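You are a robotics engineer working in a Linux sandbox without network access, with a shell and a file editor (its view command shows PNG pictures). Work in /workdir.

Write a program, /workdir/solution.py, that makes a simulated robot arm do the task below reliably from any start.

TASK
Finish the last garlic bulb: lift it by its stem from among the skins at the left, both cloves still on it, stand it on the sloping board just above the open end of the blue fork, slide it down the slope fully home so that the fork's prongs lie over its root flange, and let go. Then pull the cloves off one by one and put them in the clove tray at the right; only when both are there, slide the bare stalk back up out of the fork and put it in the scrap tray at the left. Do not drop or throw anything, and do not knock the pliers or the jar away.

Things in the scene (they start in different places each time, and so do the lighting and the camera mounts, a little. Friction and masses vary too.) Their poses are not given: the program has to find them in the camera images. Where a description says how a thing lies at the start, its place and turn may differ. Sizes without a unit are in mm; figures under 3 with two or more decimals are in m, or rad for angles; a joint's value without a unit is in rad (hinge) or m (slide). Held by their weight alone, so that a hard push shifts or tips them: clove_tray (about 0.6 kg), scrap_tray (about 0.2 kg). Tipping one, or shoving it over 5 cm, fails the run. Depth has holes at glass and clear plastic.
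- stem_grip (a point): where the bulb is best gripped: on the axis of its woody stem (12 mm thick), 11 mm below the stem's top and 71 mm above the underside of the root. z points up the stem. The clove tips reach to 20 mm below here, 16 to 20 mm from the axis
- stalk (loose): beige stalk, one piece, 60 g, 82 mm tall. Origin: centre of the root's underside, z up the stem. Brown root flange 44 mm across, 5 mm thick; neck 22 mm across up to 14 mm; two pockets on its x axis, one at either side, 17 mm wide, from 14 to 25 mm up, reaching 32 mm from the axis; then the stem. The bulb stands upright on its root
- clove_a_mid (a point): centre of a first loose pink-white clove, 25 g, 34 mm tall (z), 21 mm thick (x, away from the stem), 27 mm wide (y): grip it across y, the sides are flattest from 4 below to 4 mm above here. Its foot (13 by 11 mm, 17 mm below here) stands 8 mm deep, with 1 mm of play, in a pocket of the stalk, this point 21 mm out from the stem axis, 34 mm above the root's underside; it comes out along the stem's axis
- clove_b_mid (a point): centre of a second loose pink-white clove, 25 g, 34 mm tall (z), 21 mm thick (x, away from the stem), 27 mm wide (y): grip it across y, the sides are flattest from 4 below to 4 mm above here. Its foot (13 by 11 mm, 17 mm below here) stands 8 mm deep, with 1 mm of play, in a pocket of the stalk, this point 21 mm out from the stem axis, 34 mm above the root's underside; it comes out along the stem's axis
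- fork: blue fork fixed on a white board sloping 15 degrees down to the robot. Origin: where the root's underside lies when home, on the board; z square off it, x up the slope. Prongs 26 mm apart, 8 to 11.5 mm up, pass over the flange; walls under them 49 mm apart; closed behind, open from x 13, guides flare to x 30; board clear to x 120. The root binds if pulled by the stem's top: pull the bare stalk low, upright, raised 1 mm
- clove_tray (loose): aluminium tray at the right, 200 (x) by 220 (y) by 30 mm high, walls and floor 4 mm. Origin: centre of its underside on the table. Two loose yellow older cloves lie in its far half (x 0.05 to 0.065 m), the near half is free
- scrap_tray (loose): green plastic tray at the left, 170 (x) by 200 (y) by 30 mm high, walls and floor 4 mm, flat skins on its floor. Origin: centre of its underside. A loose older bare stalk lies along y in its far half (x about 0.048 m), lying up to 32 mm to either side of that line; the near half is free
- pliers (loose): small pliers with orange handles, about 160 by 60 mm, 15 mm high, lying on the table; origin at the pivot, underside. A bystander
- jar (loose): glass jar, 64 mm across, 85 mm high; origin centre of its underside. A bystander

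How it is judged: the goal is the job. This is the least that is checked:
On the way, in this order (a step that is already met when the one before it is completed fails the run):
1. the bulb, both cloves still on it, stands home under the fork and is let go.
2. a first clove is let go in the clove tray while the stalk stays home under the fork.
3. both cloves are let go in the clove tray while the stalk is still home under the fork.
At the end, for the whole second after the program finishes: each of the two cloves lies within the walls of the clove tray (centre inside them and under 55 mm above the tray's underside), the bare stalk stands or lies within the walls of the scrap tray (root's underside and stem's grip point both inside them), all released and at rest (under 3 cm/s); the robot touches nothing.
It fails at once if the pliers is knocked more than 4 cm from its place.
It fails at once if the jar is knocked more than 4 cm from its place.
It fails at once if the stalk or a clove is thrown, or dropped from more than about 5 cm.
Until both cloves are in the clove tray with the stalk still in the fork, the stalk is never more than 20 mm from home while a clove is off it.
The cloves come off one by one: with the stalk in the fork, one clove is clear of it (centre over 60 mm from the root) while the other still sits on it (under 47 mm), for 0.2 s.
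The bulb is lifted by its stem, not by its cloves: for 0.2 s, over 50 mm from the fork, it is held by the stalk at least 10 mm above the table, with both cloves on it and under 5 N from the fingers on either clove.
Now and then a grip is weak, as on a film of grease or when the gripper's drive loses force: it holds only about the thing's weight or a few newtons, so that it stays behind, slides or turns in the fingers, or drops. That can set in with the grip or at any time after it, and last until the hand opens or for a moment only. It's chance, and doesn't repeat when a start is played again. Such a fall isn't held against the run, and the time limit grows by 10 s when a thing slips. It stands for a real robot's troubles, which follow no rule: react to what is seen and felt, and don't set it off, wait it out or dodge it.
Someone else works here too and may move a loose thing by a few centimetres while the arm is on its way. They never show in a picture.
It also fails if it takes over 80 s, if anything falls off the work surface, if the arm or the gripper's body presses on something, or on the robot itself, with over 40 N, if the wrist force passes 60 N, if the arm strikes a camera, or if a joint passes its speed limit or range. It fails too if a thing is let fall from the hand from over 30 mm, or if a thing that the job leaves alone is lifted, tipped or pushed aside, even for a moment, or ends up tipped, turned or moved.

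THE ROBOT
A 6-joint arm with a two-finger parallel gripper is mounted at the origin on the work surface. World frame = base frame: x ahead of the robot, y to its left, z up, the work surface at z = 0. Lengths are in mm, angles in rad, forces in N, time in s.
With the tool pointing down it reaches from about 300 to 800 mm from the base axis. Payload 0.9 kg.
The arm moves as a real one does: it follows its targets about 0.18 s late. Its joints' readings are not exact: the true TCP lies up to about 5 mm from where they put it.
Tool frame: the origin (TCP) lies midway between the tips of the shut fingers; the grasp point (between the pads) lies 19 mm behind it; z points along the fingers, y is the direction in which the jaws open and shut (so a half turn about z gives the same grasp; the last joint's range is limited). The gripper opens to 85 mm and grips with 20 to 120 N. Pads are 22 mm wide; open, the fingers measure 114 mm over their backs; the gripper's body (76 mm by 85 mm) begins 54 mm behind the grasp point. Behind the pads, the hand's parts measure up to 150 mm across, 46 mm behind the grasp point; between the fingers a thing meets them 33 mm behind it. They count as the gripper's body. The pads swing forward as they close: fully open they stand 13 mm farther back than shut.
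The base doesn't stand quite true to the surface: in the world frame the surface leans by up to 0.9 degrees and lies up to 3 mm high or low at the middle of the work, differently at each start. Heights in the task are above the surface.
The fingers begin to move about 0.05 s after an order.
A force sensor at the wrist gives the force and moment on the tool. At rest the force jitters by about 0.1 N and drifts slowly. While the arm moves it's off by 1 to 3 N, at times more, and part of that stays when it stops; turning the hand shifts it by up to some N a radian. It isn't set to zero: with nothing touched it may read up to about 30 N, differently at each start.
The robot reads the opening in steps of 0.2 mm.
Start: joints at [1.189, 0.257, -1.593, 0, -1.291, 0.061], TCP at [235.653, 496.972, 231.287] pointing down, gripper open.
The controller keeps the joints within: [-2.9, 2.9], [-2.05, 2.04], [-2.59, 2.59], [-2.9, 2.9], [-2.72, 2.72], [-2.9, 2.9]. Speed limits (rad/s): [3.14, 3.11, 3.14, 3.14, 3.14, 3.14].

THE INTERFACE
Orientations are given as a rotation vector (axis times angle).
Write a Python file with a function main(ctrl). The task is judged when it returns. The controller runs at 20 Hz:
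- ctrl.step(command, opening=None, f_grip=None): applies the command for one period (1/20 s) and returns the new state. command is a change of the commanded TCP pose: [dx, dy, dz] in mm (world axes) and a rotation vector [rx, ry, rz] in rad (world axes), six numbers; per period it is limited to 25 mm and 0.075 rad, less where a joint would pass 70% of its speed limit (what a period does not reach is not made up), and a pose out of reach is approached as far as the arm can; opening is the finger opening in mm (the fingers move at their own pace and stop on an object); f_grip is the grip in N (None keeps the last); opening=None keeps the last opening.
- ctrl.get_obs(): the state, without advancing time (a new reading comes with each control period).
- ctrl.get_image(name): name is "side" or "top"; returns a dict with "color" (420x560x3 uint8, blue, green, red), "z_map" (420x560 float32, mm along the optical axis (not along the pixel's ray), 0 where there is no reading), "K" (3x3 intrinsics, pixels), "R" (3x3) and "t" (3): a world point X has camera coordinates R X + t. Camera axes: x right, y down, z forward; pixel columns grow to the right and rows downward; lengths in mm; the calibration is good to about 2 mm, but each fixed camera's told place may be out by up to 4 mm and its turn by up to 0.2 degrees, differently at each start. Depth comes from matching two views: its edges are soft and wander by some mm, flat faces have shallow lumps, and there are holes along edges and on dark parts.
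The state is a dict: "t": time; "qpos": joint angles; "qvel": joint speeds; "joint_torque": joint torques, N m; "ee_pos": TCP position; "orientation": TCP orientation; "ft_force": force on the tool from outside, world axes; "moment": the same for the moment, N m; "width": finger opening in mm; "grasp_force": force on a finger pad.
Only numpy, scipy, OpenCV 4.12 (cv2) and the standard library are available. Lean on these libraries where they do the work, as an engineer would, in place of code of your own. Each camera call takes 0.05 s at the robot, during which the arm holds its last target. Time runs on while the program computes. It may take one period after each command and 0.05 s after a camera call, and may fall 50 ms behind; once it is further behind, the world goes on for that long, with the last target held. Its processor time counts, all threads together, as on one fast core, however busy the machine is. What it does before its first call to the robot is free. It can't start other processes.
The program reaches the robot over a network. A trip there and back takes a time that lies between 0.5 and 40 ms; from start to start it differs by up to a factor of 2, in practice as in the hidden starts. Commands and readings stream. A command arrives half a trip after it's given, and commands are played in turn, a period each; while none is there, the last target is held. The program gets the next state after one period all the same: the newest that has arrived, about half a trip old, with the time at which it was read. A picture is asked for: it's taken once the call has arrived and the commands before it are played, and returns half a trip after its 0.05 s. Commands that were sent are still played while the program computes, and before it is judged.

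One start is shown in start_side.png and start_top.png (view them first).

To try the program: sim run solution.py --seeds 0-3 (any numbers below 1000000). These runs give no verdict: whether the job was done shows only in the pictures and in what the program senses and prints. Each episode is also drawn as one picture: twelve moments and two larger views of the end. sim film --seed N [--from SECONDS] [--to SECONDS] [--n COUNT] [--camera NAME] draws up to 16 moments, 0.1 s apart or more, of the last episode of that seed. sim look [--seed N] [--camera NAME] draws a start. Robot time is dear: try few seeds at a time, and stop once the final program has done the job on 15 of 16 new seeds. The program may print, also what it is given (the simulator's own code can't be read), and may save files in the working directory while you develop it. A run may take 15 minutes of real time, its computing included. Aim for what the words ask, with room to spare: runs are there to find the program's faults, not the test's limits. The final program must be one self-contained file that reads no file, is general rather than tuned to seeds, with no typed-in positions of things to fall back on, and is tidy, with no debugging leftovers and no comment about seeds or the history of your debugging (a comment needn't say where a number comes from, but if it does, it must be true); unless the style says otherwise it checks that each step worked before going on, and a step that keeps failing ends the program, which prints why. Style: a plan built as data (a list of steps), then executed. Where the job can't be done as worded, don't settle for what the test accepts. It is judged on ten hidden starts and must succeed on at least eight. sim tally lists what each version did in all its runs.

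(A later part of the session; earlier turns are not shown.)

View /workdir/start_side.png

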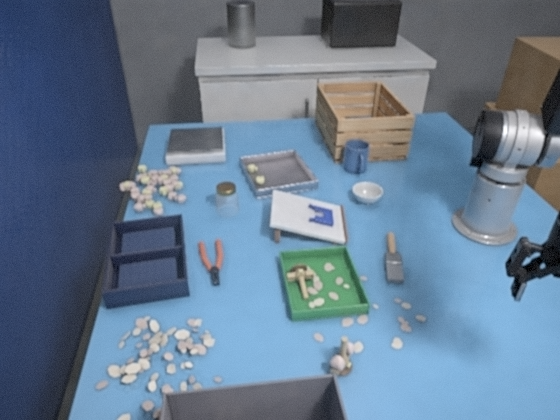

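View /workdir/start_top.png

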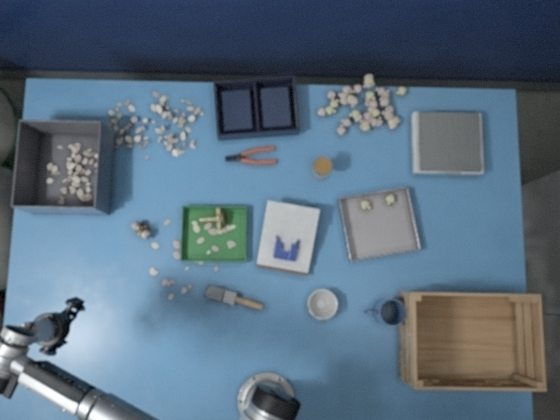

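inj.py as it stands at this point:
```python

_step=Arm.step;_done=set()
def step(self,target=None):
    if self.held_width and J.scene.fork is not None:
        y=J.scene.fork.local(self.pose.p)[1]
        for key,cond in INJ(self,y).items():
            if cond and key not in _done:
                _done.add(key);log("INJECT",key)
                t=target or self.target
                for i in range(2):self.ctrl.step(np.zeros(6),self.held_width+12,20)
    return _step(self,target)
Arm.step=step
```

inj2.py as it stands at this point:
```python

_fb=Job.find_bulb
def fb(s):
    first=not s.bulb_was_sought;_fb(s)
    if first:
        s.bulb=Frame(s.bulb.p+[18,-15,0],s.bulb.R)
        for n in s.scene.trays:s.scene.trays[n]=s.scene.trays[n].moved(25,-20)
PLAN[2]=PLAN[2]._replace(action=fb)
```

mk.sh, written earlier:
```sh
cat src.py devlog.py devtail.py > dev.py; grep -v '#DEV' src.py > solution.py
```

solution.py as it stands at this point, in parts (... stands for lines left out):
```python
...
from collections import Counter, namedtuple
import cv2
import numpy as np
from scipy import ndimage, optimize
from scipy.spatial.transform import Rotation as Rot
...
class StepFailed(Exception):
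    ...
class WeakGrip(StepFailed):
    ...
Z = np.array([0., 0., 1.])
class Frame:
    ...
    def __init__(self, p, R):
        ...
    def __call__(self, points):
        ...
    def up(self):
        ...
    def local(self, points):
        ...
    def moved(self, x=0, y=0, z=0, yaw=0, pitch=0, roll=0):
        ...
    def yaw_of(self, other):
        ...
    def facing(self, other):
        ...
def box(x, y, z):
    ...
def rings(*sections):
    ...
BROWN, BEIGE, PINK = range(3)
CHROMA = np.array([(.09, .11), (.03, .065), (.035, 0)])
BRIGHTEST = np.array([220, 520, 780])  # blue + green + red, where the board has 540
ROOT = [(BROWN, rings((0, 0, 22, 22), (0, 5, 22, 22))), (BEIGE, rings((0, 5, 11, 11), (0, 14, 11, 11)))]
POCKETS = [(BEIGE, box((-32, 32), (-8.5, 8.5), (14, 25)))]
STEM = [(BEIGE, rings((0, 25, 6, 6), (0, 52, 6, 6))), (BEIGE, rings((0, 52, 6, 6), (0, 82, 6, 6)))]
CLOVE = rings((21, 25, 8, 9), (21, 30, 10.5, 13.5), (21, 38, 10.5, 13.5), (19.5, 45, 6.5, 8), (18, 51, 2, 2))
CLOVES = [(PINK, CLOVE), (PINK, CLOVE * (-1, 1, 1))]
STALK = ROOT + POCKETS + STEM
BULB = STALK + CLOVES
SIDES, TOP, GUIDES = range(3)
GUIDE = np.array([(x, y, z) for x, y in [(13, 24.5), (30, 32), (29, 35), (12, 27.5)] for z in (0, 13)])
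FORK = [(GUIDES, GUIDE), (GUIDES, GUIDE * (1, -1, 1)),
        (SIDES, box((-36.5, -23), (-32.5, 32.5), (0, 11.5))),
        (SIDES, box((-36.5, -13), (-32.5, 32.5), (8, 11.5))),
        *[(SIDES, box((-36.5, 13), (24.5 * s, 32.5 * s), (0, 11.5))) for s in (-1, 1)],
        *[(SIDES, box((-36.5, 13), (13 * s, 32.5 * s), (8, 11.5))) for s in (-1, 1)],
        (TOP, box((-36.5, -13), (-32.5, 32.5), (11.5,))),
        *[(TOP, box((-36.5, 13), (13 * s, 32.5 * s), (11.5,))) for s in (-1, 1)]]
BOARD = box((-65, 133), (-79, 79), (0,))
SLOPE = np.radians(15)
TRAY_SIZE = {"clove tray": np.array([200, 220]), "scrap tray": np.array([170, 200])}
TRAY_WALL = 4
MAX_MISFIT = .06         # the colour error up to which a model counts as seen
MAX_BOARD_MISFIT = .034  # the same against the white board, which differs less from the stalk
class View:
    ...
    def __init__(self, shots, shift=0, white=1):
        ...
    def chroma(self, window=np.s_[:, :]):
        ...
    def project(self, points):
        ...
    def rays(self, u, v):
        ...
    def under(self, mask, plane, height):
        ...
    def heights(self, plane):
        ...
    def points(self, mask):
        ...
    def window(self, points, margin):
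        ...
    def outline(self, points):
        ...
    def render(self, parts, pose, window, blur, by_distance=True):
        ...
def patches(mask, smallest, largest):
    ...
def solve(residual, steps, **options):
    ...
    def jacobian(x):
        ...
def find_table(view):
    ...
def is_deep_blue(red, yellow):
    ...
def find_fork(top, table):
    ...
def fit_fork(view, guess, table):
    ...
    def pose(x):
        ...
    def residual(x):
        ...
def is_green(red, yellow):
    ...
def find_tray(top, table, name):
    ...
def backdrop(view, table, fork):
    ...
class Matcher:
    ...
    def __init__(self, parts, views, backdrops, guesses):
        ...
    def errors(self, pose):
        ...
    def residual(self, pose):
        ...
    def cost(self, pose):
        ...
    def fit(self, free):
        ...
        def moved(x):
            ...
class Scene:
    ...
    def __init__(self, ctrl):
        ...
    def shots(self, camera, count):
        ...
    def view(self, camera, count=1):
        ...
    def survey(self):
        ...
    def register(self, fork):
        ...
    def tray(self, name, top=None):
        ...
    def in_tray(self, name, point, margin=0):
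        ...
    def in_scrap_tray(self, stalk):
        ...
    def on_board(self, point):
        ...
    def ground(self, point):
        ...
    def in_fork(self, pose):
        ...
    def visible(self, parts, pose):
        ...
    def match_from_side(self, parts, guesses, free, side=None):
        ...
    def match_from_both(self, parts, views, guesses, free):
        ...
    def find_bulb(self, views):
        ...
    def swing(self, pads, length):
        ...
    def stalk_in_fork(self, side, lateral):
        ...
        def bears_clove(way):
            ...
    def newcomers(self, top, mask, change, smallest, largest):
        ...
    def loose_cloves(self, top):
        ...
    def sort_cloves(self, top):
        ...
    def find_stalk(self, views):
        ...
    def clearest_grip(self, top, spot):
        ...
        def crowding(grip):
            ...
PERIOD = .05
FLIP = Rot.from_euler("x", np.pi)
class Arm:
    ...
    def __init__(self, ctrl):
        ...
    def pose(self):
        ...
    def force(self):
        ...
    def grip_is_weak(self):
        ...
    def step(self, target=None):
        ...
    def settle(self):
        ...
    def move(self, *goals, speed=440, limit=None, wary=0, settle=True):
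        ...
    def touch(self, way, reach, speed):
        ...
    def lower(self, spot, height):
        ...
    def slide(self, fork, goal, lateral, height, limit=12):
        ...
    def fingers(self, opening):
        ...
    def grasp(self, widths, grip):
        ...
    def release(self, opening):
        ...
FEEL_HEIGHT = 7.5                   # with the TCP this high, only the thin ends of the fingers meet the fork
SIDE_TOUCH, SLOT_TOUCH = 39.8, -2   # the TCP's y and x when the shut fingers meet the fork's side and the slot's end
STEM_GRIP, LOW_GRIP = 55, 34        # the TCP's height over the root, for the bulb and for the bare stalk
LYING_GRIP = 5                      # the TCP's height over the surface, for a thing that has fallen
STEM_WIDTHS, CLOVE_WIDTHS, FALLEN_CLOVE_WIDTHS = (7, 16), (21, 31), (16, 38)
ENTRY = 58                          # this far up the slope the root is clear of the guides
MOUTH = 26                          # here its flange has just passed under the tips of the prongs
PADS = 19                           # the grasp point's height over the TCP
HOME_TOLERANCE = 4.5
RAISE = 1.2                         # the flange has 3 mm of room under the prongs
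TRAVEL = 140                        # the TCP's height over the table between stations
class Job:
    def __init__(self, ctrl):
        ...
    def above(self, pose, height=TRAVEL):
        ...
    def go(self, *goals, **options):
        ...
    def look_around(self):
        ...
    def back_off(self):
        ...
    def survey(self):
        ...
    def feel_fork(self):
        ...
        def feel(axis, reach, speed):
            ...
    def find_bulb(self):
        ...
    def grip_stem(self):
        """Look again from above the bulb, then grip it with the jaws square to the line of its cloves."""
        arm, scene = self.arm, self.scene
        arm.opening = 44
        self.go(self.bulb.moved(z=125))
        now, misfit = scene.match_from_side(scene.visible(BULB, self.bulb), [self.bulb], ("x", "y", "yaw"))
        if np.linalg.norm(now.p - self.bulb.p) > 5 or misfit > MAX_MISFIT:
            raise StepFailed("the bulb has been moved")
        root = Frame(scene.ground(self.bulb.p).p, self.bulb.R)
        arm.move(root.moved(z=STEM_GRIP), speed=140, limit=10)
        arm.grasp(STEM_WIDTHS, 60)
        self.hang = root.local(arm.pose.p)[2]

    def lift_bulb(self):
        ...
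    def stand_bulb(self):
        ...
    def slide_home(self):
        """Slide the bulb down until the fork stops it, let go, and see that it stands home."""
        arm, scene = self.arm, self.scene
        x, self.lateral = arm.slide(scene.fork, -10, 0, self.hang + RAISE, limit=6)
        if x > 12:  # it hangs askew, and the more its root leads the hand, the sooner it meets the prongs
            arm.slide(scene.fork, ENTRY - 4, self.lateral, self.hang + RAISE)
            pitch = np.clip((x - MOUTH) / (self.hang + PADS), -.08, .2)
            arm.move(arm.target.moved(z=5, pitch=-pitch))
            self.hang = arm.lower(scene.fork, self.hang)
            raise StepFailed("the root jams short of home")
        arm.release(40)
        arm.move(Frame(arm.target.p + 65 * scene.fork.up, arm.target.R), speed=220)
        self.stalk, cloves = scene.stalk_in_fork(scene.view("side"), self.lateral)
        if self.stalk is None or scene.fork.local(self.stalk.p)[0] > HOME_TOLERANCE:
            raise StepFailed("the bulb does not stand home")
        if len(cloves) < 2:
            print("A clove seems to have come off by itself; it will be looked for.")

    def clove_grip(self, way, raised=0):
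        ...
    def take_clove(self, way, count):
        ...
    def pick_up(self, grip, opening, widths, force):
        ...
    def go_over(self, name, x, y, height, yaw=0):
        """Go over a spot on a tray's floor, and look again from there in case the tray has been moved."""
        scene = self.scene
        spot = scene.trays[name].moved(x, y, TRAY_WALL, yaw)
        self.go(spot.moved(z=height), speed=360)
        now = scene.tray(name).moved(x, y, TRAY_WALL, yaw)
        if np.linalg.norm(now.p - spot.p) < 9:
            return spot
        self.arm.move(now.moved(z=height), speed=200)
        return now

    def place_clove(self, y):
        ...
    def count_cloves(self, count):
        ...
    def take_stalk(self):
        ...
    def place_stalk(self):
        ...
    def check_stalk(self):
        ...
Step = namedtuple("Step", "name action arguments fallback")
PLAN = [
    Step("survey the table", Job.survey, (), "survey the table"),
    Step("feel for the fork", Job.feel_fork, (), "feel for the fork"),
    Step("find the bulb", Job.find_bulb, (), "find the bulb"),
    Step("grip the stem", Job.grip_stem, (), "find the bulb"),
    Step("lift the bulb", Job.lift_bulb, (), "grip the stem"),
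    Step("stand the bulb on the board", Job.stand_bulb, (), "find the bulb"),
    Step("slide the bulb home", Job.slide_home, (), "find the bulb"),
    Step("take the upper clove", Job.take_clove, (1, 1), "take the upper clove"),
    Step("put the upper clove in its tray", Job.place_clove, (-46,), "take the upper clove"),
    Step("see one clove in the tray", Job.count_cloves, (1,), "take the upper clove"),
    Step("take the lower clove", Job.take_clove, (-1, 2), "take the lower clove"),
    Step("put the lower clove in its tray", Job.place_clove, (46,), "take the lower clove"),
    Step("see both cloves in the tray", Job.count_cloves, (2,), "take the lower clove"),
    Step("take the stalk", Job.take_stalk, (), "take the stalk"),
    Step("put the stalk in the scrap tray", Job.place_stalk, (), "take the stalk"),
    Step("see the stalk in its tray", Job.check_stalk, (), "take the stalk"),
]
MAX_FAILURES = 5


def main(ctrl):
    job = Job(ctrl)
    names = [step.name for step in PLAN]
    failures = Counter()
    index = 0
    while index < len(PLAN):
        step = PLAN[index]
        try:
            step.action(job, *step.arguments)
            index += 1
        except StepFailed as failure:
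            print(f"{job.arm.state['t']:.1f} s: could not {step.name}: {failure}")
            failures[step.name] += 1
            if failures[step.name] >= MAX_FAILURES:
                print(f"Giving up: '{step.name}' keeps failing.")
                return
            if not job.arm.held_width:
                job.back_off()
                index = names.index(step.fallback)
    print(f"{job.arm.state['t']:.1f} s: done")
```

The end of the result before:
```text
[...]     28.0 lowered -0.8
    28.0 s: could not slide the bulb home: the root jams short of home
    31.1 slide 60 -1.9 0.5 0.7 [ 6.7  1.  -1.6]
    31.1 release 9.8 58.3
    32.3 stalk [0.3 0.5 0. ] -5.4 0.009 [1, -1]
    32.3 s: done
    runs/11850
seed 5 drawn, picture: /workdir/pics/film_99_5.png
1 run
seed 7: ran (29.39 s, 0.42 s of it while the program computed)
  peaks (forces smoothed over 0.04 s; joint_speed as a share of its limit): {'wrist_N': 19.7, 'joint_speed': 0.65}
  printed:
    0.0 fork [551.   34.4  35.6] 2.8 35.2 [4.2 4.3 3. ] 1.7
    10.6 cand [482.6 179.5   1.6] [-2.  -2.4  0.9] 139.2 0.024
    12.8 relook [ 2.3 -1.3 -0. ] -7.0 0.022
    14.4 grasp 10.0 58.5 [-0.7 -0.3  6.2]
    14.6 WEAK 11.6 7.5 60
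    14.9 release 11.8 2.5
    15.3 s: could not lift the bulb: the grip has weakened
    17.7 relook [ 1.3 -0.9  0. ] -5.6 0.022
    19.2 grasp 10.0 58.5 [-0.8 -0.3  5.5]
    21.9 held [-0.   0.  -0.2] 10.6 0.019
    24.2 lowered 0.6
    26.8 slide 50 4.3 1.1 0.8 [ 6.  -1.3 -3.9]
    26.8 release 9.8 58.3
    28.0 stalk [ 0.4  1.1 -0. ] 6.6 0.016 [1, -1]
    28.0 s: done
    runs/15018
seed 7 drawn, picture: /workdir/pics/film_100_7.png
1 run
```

```bash
cd /workdir && sed -i 's/        if x > 12:  # it hangs/        if x > 9:  # it hangs/' src.py && sh mk.sh
for a in .06 -.17; do sed "s/arm.move(root.moved(z=STEM_GRIP), speed=140, limit=10)/arm.move(root.moved(z=STEM_GRIP+19,pitch=-($a)).moved(z=-19), speed=140, limit=10)/; s/^MAX_FAILURES/PLAN=PLAN[:7]\nMAX_FAILURES/" dev.py > inj$a.py; done
sim run inj.06.py --seeds 8 | grep -v 'calib\|tray';  sim run inj-.17.py --seeds 9 | grep -v 'calib\|tray'; sim run solution.py --seeds 115
```

```text
seed 8: ran (25.57 s, 0.42 s of it while the program computed)
  peaks (forces smoothed over 0.04 s; joint_speed as a share of its limit): {'wrist_N': 20.33, 'joint_speed': 0.29}
  printed:
    0.0 fork [541.7 -40.8  37. ] -3.2 36.3 [0.7 4.  5.8] -3.6
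    11.4 cand [401.5 261.6   2.6] [-0.8 -1.1  5.6] 33.2 0.03
    13.6 relook [-1.8 -0.5  0. ] -0.7 0.031
    15.2 grasp 10.0 58.5 [-1.5  0.1 11.2]
    18.4 held [-0.4  0.  -2.9] 6.9 0.028
    20.2 lowered -0.4
    23.0 slide 53 4.4 -0.094 0.9 [ 6.4 -0.   0. ]
    23.0 release 10.0 58.4
    24.2 stalk [-0.    -0.094 -0.   ] 0.0 0.024 [1, -1]
    24.2 s: done
    runs/43107
seed 8 drawn, picture: /workdir/pics/film_101_8.png
1 run
seed 9: ran (35.38 s, 0.47 s of it while the program computed)
  peaks (forces smoothed over 0.04 s; joint_speed as a share of its limit): {'wrist_N': 18.57, 'joint_speed': 0.27}
  printed:
    0.0 fork [634.5 -71.6  37.9] -15.1 33.4 [ -4.1  -1.9 -11.6] -15.7
    10.9 cand [510.5 205.3  -1. ] [-3.3 -1.5  1.2] 152.5 0.028
    13.3 relook [ 0.1 -2.2 -0. ] 7.5 0.028
    14.9 grasp 9.8 58.4 [-0.3  0.5  1.6]
    15.1 WEAK 11.4 9.8 60
    15.5 release 12.0 1.3
    15.9 s: could not lift the bulb: the grip has weakened
    18.3 relook [0.1 0.3 0. ] 10.2 0.029
    19.9 grasp 9.8 58.4 [-0.1  0.1  0.9]
    20.1 WEAK 10.8 23.6 60
    20.7 release 9.8 58.6
    21.1 s: could not lift the bulb: the grip has weakened
    23.5 relook [0.9 0.4 0. ] 9.8 0.028
    25.1 grasp 9.8 58.4 [-0.6  0.3  0.6]
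    28.3 held [ 0.   0.  -0.9] -13.9 0.017
    29.7 lowered 3.1
    32.7 slide 59 -1.3 -0.037 -0.2 [  6.8  -0.2 -12.1]
    32.7 release 9.8 58.3
    34.0 stalk [ 1.3 -0.   0. ] -0.7 0.014 [1, -1]
    34.0 s: done
    runs/1941
seed 9 drawn, picture: /workdir/pics/film_102_9.png
1 run
seed 115: ran (62.77 s, 0.71 s of it while the program computed)
  peaks (forces smoothed over 0.04 s; joint_speed as a share of its limit): {'wrist_N': 23.85, 'joint_speed': 0.34}
  printed:
    48.0 s: could not take the stalk: it slipped out of the fingers
    61.4 s: done
seed 115 drawn, picture: /workdir/pics/film_103_115.png
1 run
```

```bash
cd /workdir && sim film --seed 115 --from 45 --to 62 --n 16 --camera side; cat ends.py
```

View /workdir/pics/film_103_115.png

```text
picture: /workdir/pics/part_3_115.png
import cv2,sys,numpy as np
T=[]
for f in sys.argv[1:]:
    a=cv2.imread(f);b=np.vstack([cv2.resize(a[820:1000,110:500],(480,222),interpolation=cv2.INTER_CUBIC),cv2.resize(a[810:1110,780:1080],(480,480),interpolation=cv2.INTER_CUBIC)])
    cv2.putText(b,f.split('_')[-1][:-4],(5,25),0,.9,(0,0,255),2);T.append(b)
while len(T)%4:T.append(b*0)
cv2.imwrite('pics/t.png',np.vstack([np.hstack(T[i:i+4]) for i in range(0,len(T),4)]))
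```

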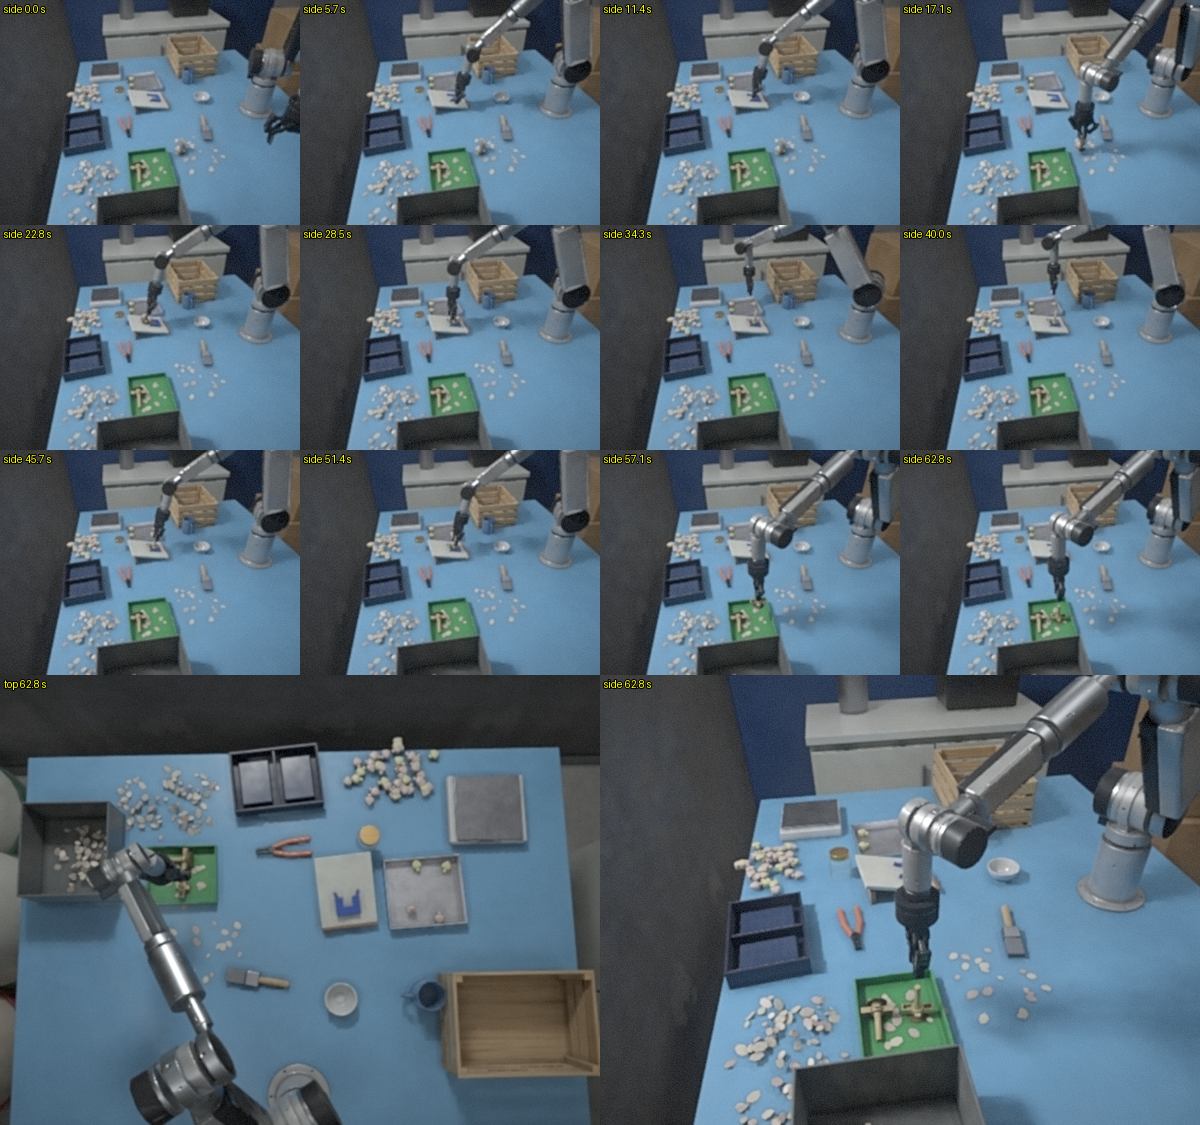

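```bash
cd /workdir && sim run solution.py --seeds 200-207
```

```text
seed 200: ran (52.97 s, 0.71 s of it while the program computed)
  peaks (forces smoothed over 0.04 s; joint_speed as a share of its limit): {'wrist_N': 23.94, 'joint_speed': 0.62}
  printed:
    51.6 s: done
seed 201: ran (57.94 s, 0.76 s of it while the program computed)
  peaks (forces smoothed over 0.04 s; joint_speed as a share of its limit): {'wrist_N': 28.96, 'joint_speed': 0.37}
  printed:
    56.5 s: done
seed 202: ran (56.03 s, 0.74 s of it while the program computed)
  peaks (forces smoothed over 0.04 s; joint_speed as a share of its limit): {'wrist_N': 28.78, 'joint_speed': 0.33}
  printed:
    54.6 s: done
seed 203: ran (70.37 s, 0.81 s of it while the program computed)
  peaks (forces smoothed over 0.04 s; joint_speed as a share of its limit): {'wrist_N': 31.21, 'joint_speed': 0.52}
  printed:
    14.7 s: could not lift the bulb: the grip has weakened
    16.7 s: could not grip the stem: the bulb has been moved
    46.2 s: could not take the lower clove: the grip has weakened
    69.0 s: done
seed 204: ran (57.11 s, 0.68 s of it while the program computed)
  peaks (forces smoothed over 0.04 s; joint_speed as a share of its limit): {'wrist_N': 22.22, 'joint_speed': 0.35}
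  printed:
    55.7 s: done
seed 205: ran (56.33 s, 0.78 s of it while the program computed)
  peaks (forces smoothed over 0.04 s; joint_speed as a share of its limit): {'wrist_N': 20.07, 'joint_speed': 0.54}
  printed:
    55.0 s: done
seed 206: ran (60.68 s, 0.76 s of it while the program computed)
  peaks (forces smoothed over 0.04 s; joint_speed as a share of its limit): {'wrist_N': 23.65, 'joint_speed': 0.31}
  printed:
    15.8 s: could not lift the bulb: the grip has weakened
    59.3 s: done
seed 207: ran (63.21 s, 0.72 s of it while the program computed)
  peaks (forces smoothed over 0.04 s; joint_speed as a share of its limit): {'wrist_N': 22.48, 'joint_speed': 0.43}
  printed:
    36.6 s: could not take the lower clove: the grip has weakened
    40.8 s: could not take the lower clove: the grip has weakened
    61.8 s: done
seed 200 drawn, picture: /workdir/pics/film_111_200.png
seed 201 drawn, picture: /workdir/pics/film_111_201.png
seed 202 drawn, picture: /workdir/pics/film_111_202.png
seed 203 drawn, picture: /workdir/pics/film_111_203.png
seed 204 drawn, picture: /workdir/pics/film_111_204.png
seed 205 drawn, picture: /workdir/pics/film_111_205.png
seed 206 drawn, picture: /workdir/pics/film_111_206.png
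seed 207 drawn, picture: /workdir/pics/film_111_207.png
8 run
```

```bash
cd /workdir && python3 ends.py pics/film_111_20?.png
```

View /workdir/pics/t.png

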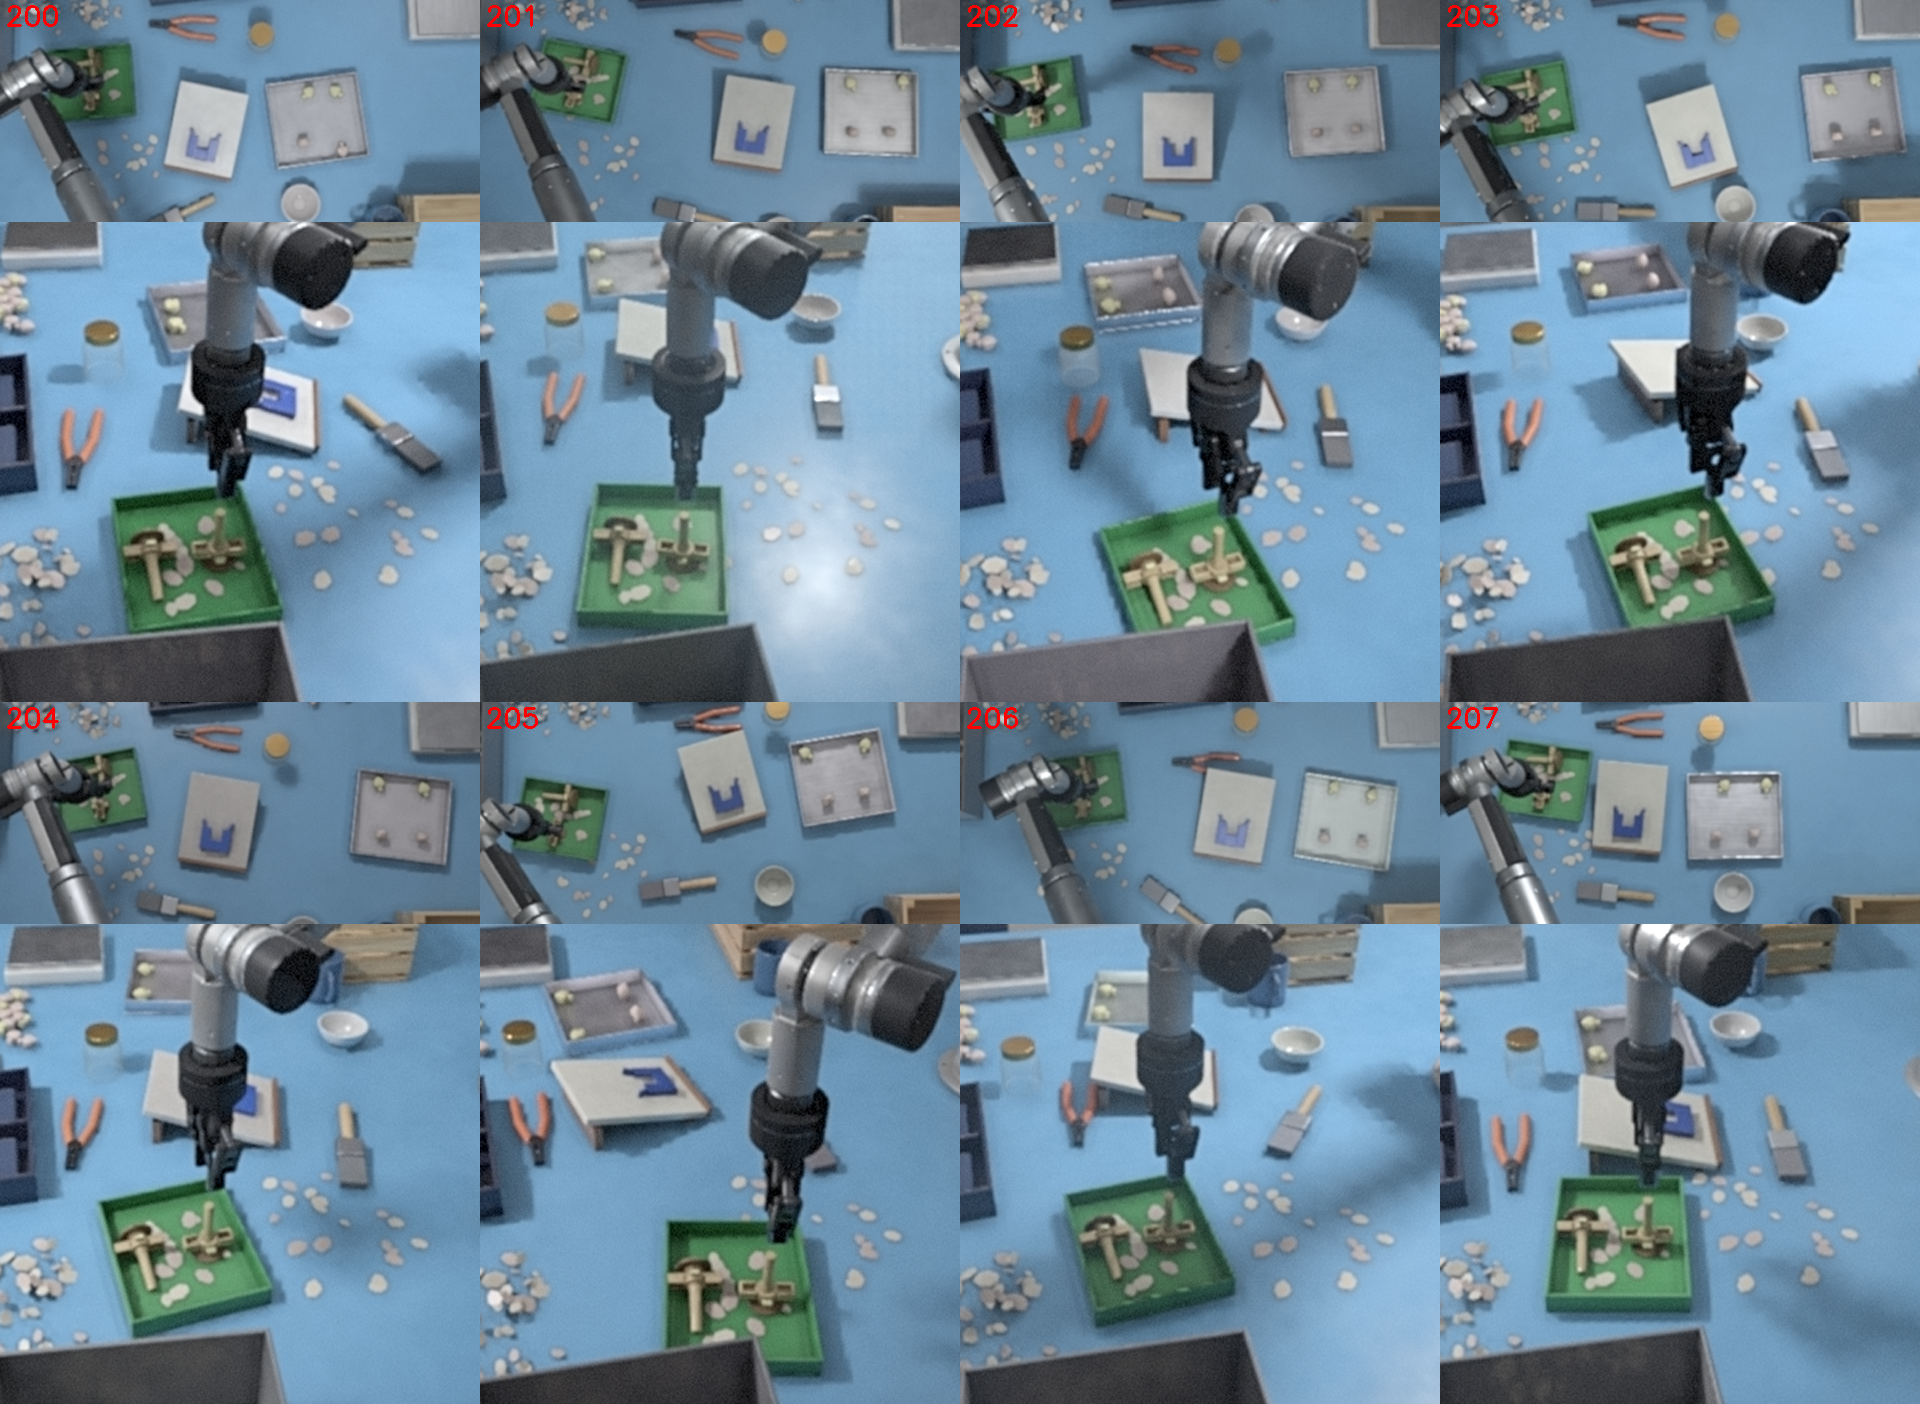

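```bash
cd /workdir && sim run solution.py --seeds 208-215 | tee last.txt; python3 ends.py $(grep -o '/workdir/pics/film[^ ]*' last.txt)
```

View /workdir/pics/t.png

```text
seed 208: ran (56.34 s, 0.75 s of it while the program computed)
  peaks (forces smoothed over 0.04 s; joint_speed as a share of its limit): {'wrist_N': 21.09, 'joint_speed': 0.28}
  printed:
    54.9 s: done
seed 209: stopped at 35.43 s: the force at the wrist passed 60 N (35.43 s, 0.56 s of it while the program computed)
  peaks (forces smoothed over 0.04 s; joint_speed as a share of its limit): {'wrist_N': 60.02, 'joint_speed': 0.54}
seed 210: ran (55.64 s, 0.74 s of it while the program computed)
  peaks (forces smoothed over 0.04 s; joint_speed as a share of its limit): {'wrist_N': 22.79, 'joint_speed': 0.49}
  printed:
    54.3 s: done
seed 211: ran (54.24 s, 0.72 s of it while the program computed)
  peaks (forces smoothed over 0.04 s; joint_speed as a share of its limit): {'wrist_N': 27.56, 'joint_speed': 0.35}
  printed:
    52.9 s: done
seed 212: ran (72.16 s, 0.78 s of it while the program computed)
  peaks (forces smoothed over 0.04 s; joint_speed as a share of its limit): {'wrist_N': 30.37, 'joint_speed': 0.39}
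  printed:
    14.2 s: could not lift the bulb: the grip has weakened
    16.3 s: could not grip the stem: the bulb has been moved
    35.0 s: could not take the upper clove: the grip has weakened
    48.6 s: could not take the lower clove: the grip has weakened
    70.8 s: done
seed 213: ran (63.28 s, 0.73 s of it while the program computed)
  peaks (forces smoothed over 0.04 s; joint_speed as a share of its limit): {'wrist_N': 17.59, 'joint_speed': 0.36}
  printed:
    16.2 s: could not lift the bulb: the grip has weakened
    61.9 s: done
seed 214: ran (57.82 s, 1.18 s of it while the program computed)
  peaks (forces smoothed over 0.04 s; joint_speed as a share of its limit): {'wrist_N': 21.62, 'joint_speed': 0.27}
  printed:
    11.2 s: could not find the bulb: no upright bulb is to be seen
    A clove seems to have come off by itself; it will be looked for.
    32.0 s: could not take the upper clove: the clove is not to be seen
    37.2 s: could not take the upper clove: the clove is not to be seen
    43.8 s: could not take the upper clove: the clove is not to be seen
    49.0 s: could not take the upper clove: the clove is not to be seen
    56.1 s: could not take the upper clove: the clove is not to be seen
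    Giving up: 'take the upper clove' keeps failing.
seed 215: ran (53.84 s, 0.74 s of it while the program computed)
  peaks (forces smoothed over 0.04 s; joint_speed as a share of its limit): {'wrist_N': 20.37, 'joint_speed': 0.3}
  printed:
    52.5 s: done
seed 208 drawn, picture: /workdir/pics/film_119_208.png
seed 209 drawn, picture: /workdir/pics/film_119_209.png
seed 210 drawn, picture: /workdir/pics/film_119_210.png
seed 211 drawn, picture: /workdir/pics/film_119_211.png
seed 212 drawn, picture: /workdir/pics/film_119_212.png
seed 213 drawn, picture: /workdir/pics/film_119_213.png
seed 214 drawn, picture: /workdir/pics/film_119_214.png
seed 215 drawn, picture: /workdir/pics/film_119_215.png
8 run
```

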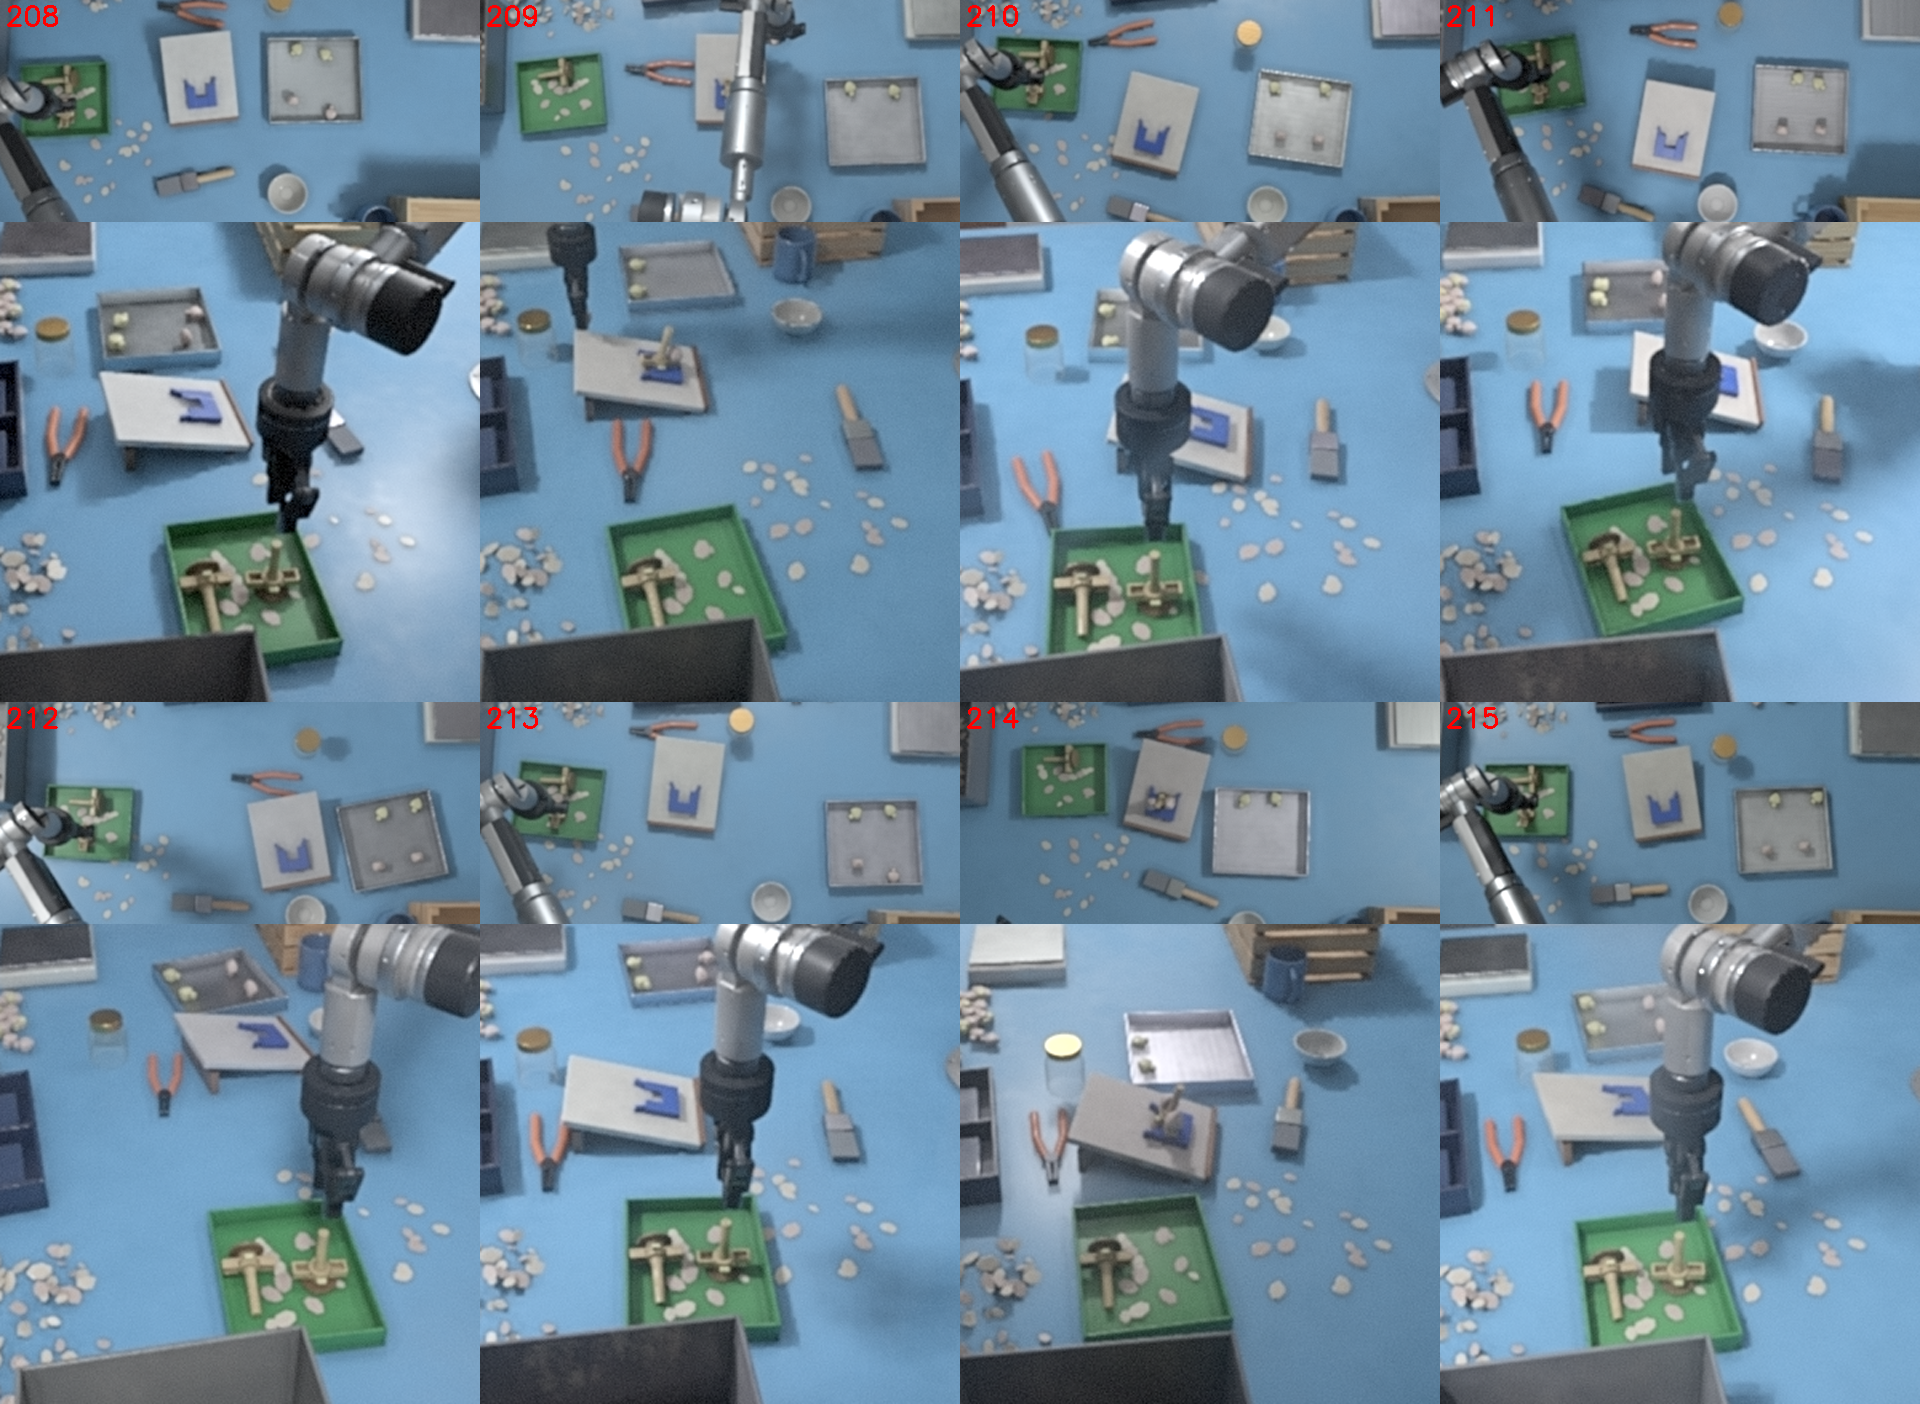

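```bash
cd /workdir && sed 's/^MAX_FAILURES/PLAN=PLAN[:7]\nMAX_FAILURES/' dev.py > inj.py; sim run inj.py --seeds 214; python3 - <<'E'
s=open('dev.py').read().replace("        if np.linalg.norm(now.p - spot.p) < 9:\n","        raise KeyError\n        if 1:\n")
open('inj2.py','w').write(s)
E
sim run inj2.py --seeds 209
```

```text
seed 214: ran (31.89 s, 0.61 s of it while the program computed)
  peaks (forces smoothed over 0.04 s; joint_speed as a share of its limit): {'wrist_N': 21.62, 'joint_speed': 0.4}
  printed:
    0.0 fork [558.7  75.3  40.7] -13.9 34.4 [ 4.1  9.3 -0.7] -14.4
    11.2 calib [ 1.6  0.6 -5.6] [-4.7 -7.5 -6.1] [-2.2 -3.8 -5.4]
    11.2 clove tray [ 493.5 -153.5   -1.9] 0.0 163.4
    11.2 scrap tray [609.5 310.5   3.3] 4.0 155.0
    11.2 cand [364.3 263.3 -93.4] [  0.2  16.5 -94.2] 20.9 0.089
    11.2 s: could not find the bulb: no upright bulb is to be seen
    14.4 cand [361.1 248.1 -18.9] [ -0.7   1.7 -19.6] 61.5 0.061
    14.4 s: could not find the bulb: no upright bulb is to be seen
    17.3 cand [361.7 247.5  -8.9] [-1.1  0.8 -9.6] 56.7 0.055
    19.8 relook [-0.1  0.1 -0. ] 2.4 0.053
    21.3 grasp 9.8 58.6 [-0.7 -0.1 11.6]
    24.5 held [ -0.  -0. -19.] -5.0 0.023
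    26.3 lowered 0.7
    29.3 slide 58 0.2 0.5 0.6 [ 6.1 -0.6  0.2]
    29.3 release 9.8 58.5
    30.5 stalk [3.6 0.5 0. ] -14.8 0.03 []
    A clove seems to have come off by itself; it will be looked for.
    30.5 s: done
    runs/5958
seed 214 drawn, picture: /workdir/pics/film_120_214.png
1 run
seed 209: ran (33.52 s, 0.54 s of it while the program computed)
  peaks (forces smoothed over 0.04 s; joint_speed as a share of its limit): {'wrist_N': 21.97, 'joint_speed': 0.54}
  printed:
    0.0 fork [583.1 -38.8  44.2] -1.6 35.0 [ 1.8  9.1 -1.3] -2.7
    11.7 calib [-1.3  5.6 -9.6] [-3.6 -3.5 -8.7] [-4.7  1.  -8.2]
    11.7 clove tray [ 506.7 -360.4    2. ] 0.0 153.8
    11.7 scrap tray [590.7 359.6  -2.3] 4.0 164.9
    11.7 cand [424.8 337.5   2.4] [-0.6 -2.   3. ] 117.6 0.026
    14.6 relook [0. 0. 0.] 0.0 0.025
    16.2 grasp 10.0 58.5 [-0.   0.6  6.7]
    17.2 WEAK 11.2 18.4 60
    20.0 held [ 0.   0.  -7.6] 0.8 0.023
    21.1 lowered 6.3
    24.4 slide 64 -3.5 0.005 0.5 [ 6.2 -0.3  1.6]
    24.4 release 9.4 58.7
    25.7 stalk [1.1 0.  0. ] 14.4 0.018 [1, -1]
    26.7 stalk [ 1.  0. -0.] 12.4 0.017 [1, -1]
    28.4 grasp 25.3 29.4 [-0.7 -0.   1.6]
    32.0 clove tray [874.7  63.6  -3.5] -4.0 95.3
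    Traceback (most recent call last):
      File "/workdir/inj2.py", line 1069, in main
        try:_main(r)
            ~~~~~^^^
      File "/workdir/inj2.py", line 1038, in main
        step.action(job, *step.arguments)
        ~~~~~~~~~~~^^^^^^^^^^^^^^^^^^^^^^
      File "/workdir/inj2.py", line 920, in place_clove
        spot = self.go_over("clove tray", -48, y, 60)
      File "/workdir/inj2.py", line 909, in go_over
        raise KeyError
    KeyError
    runs/12909
seed 209 drawn, picture: /workdir/pics/film_121_209.png
1 run
```

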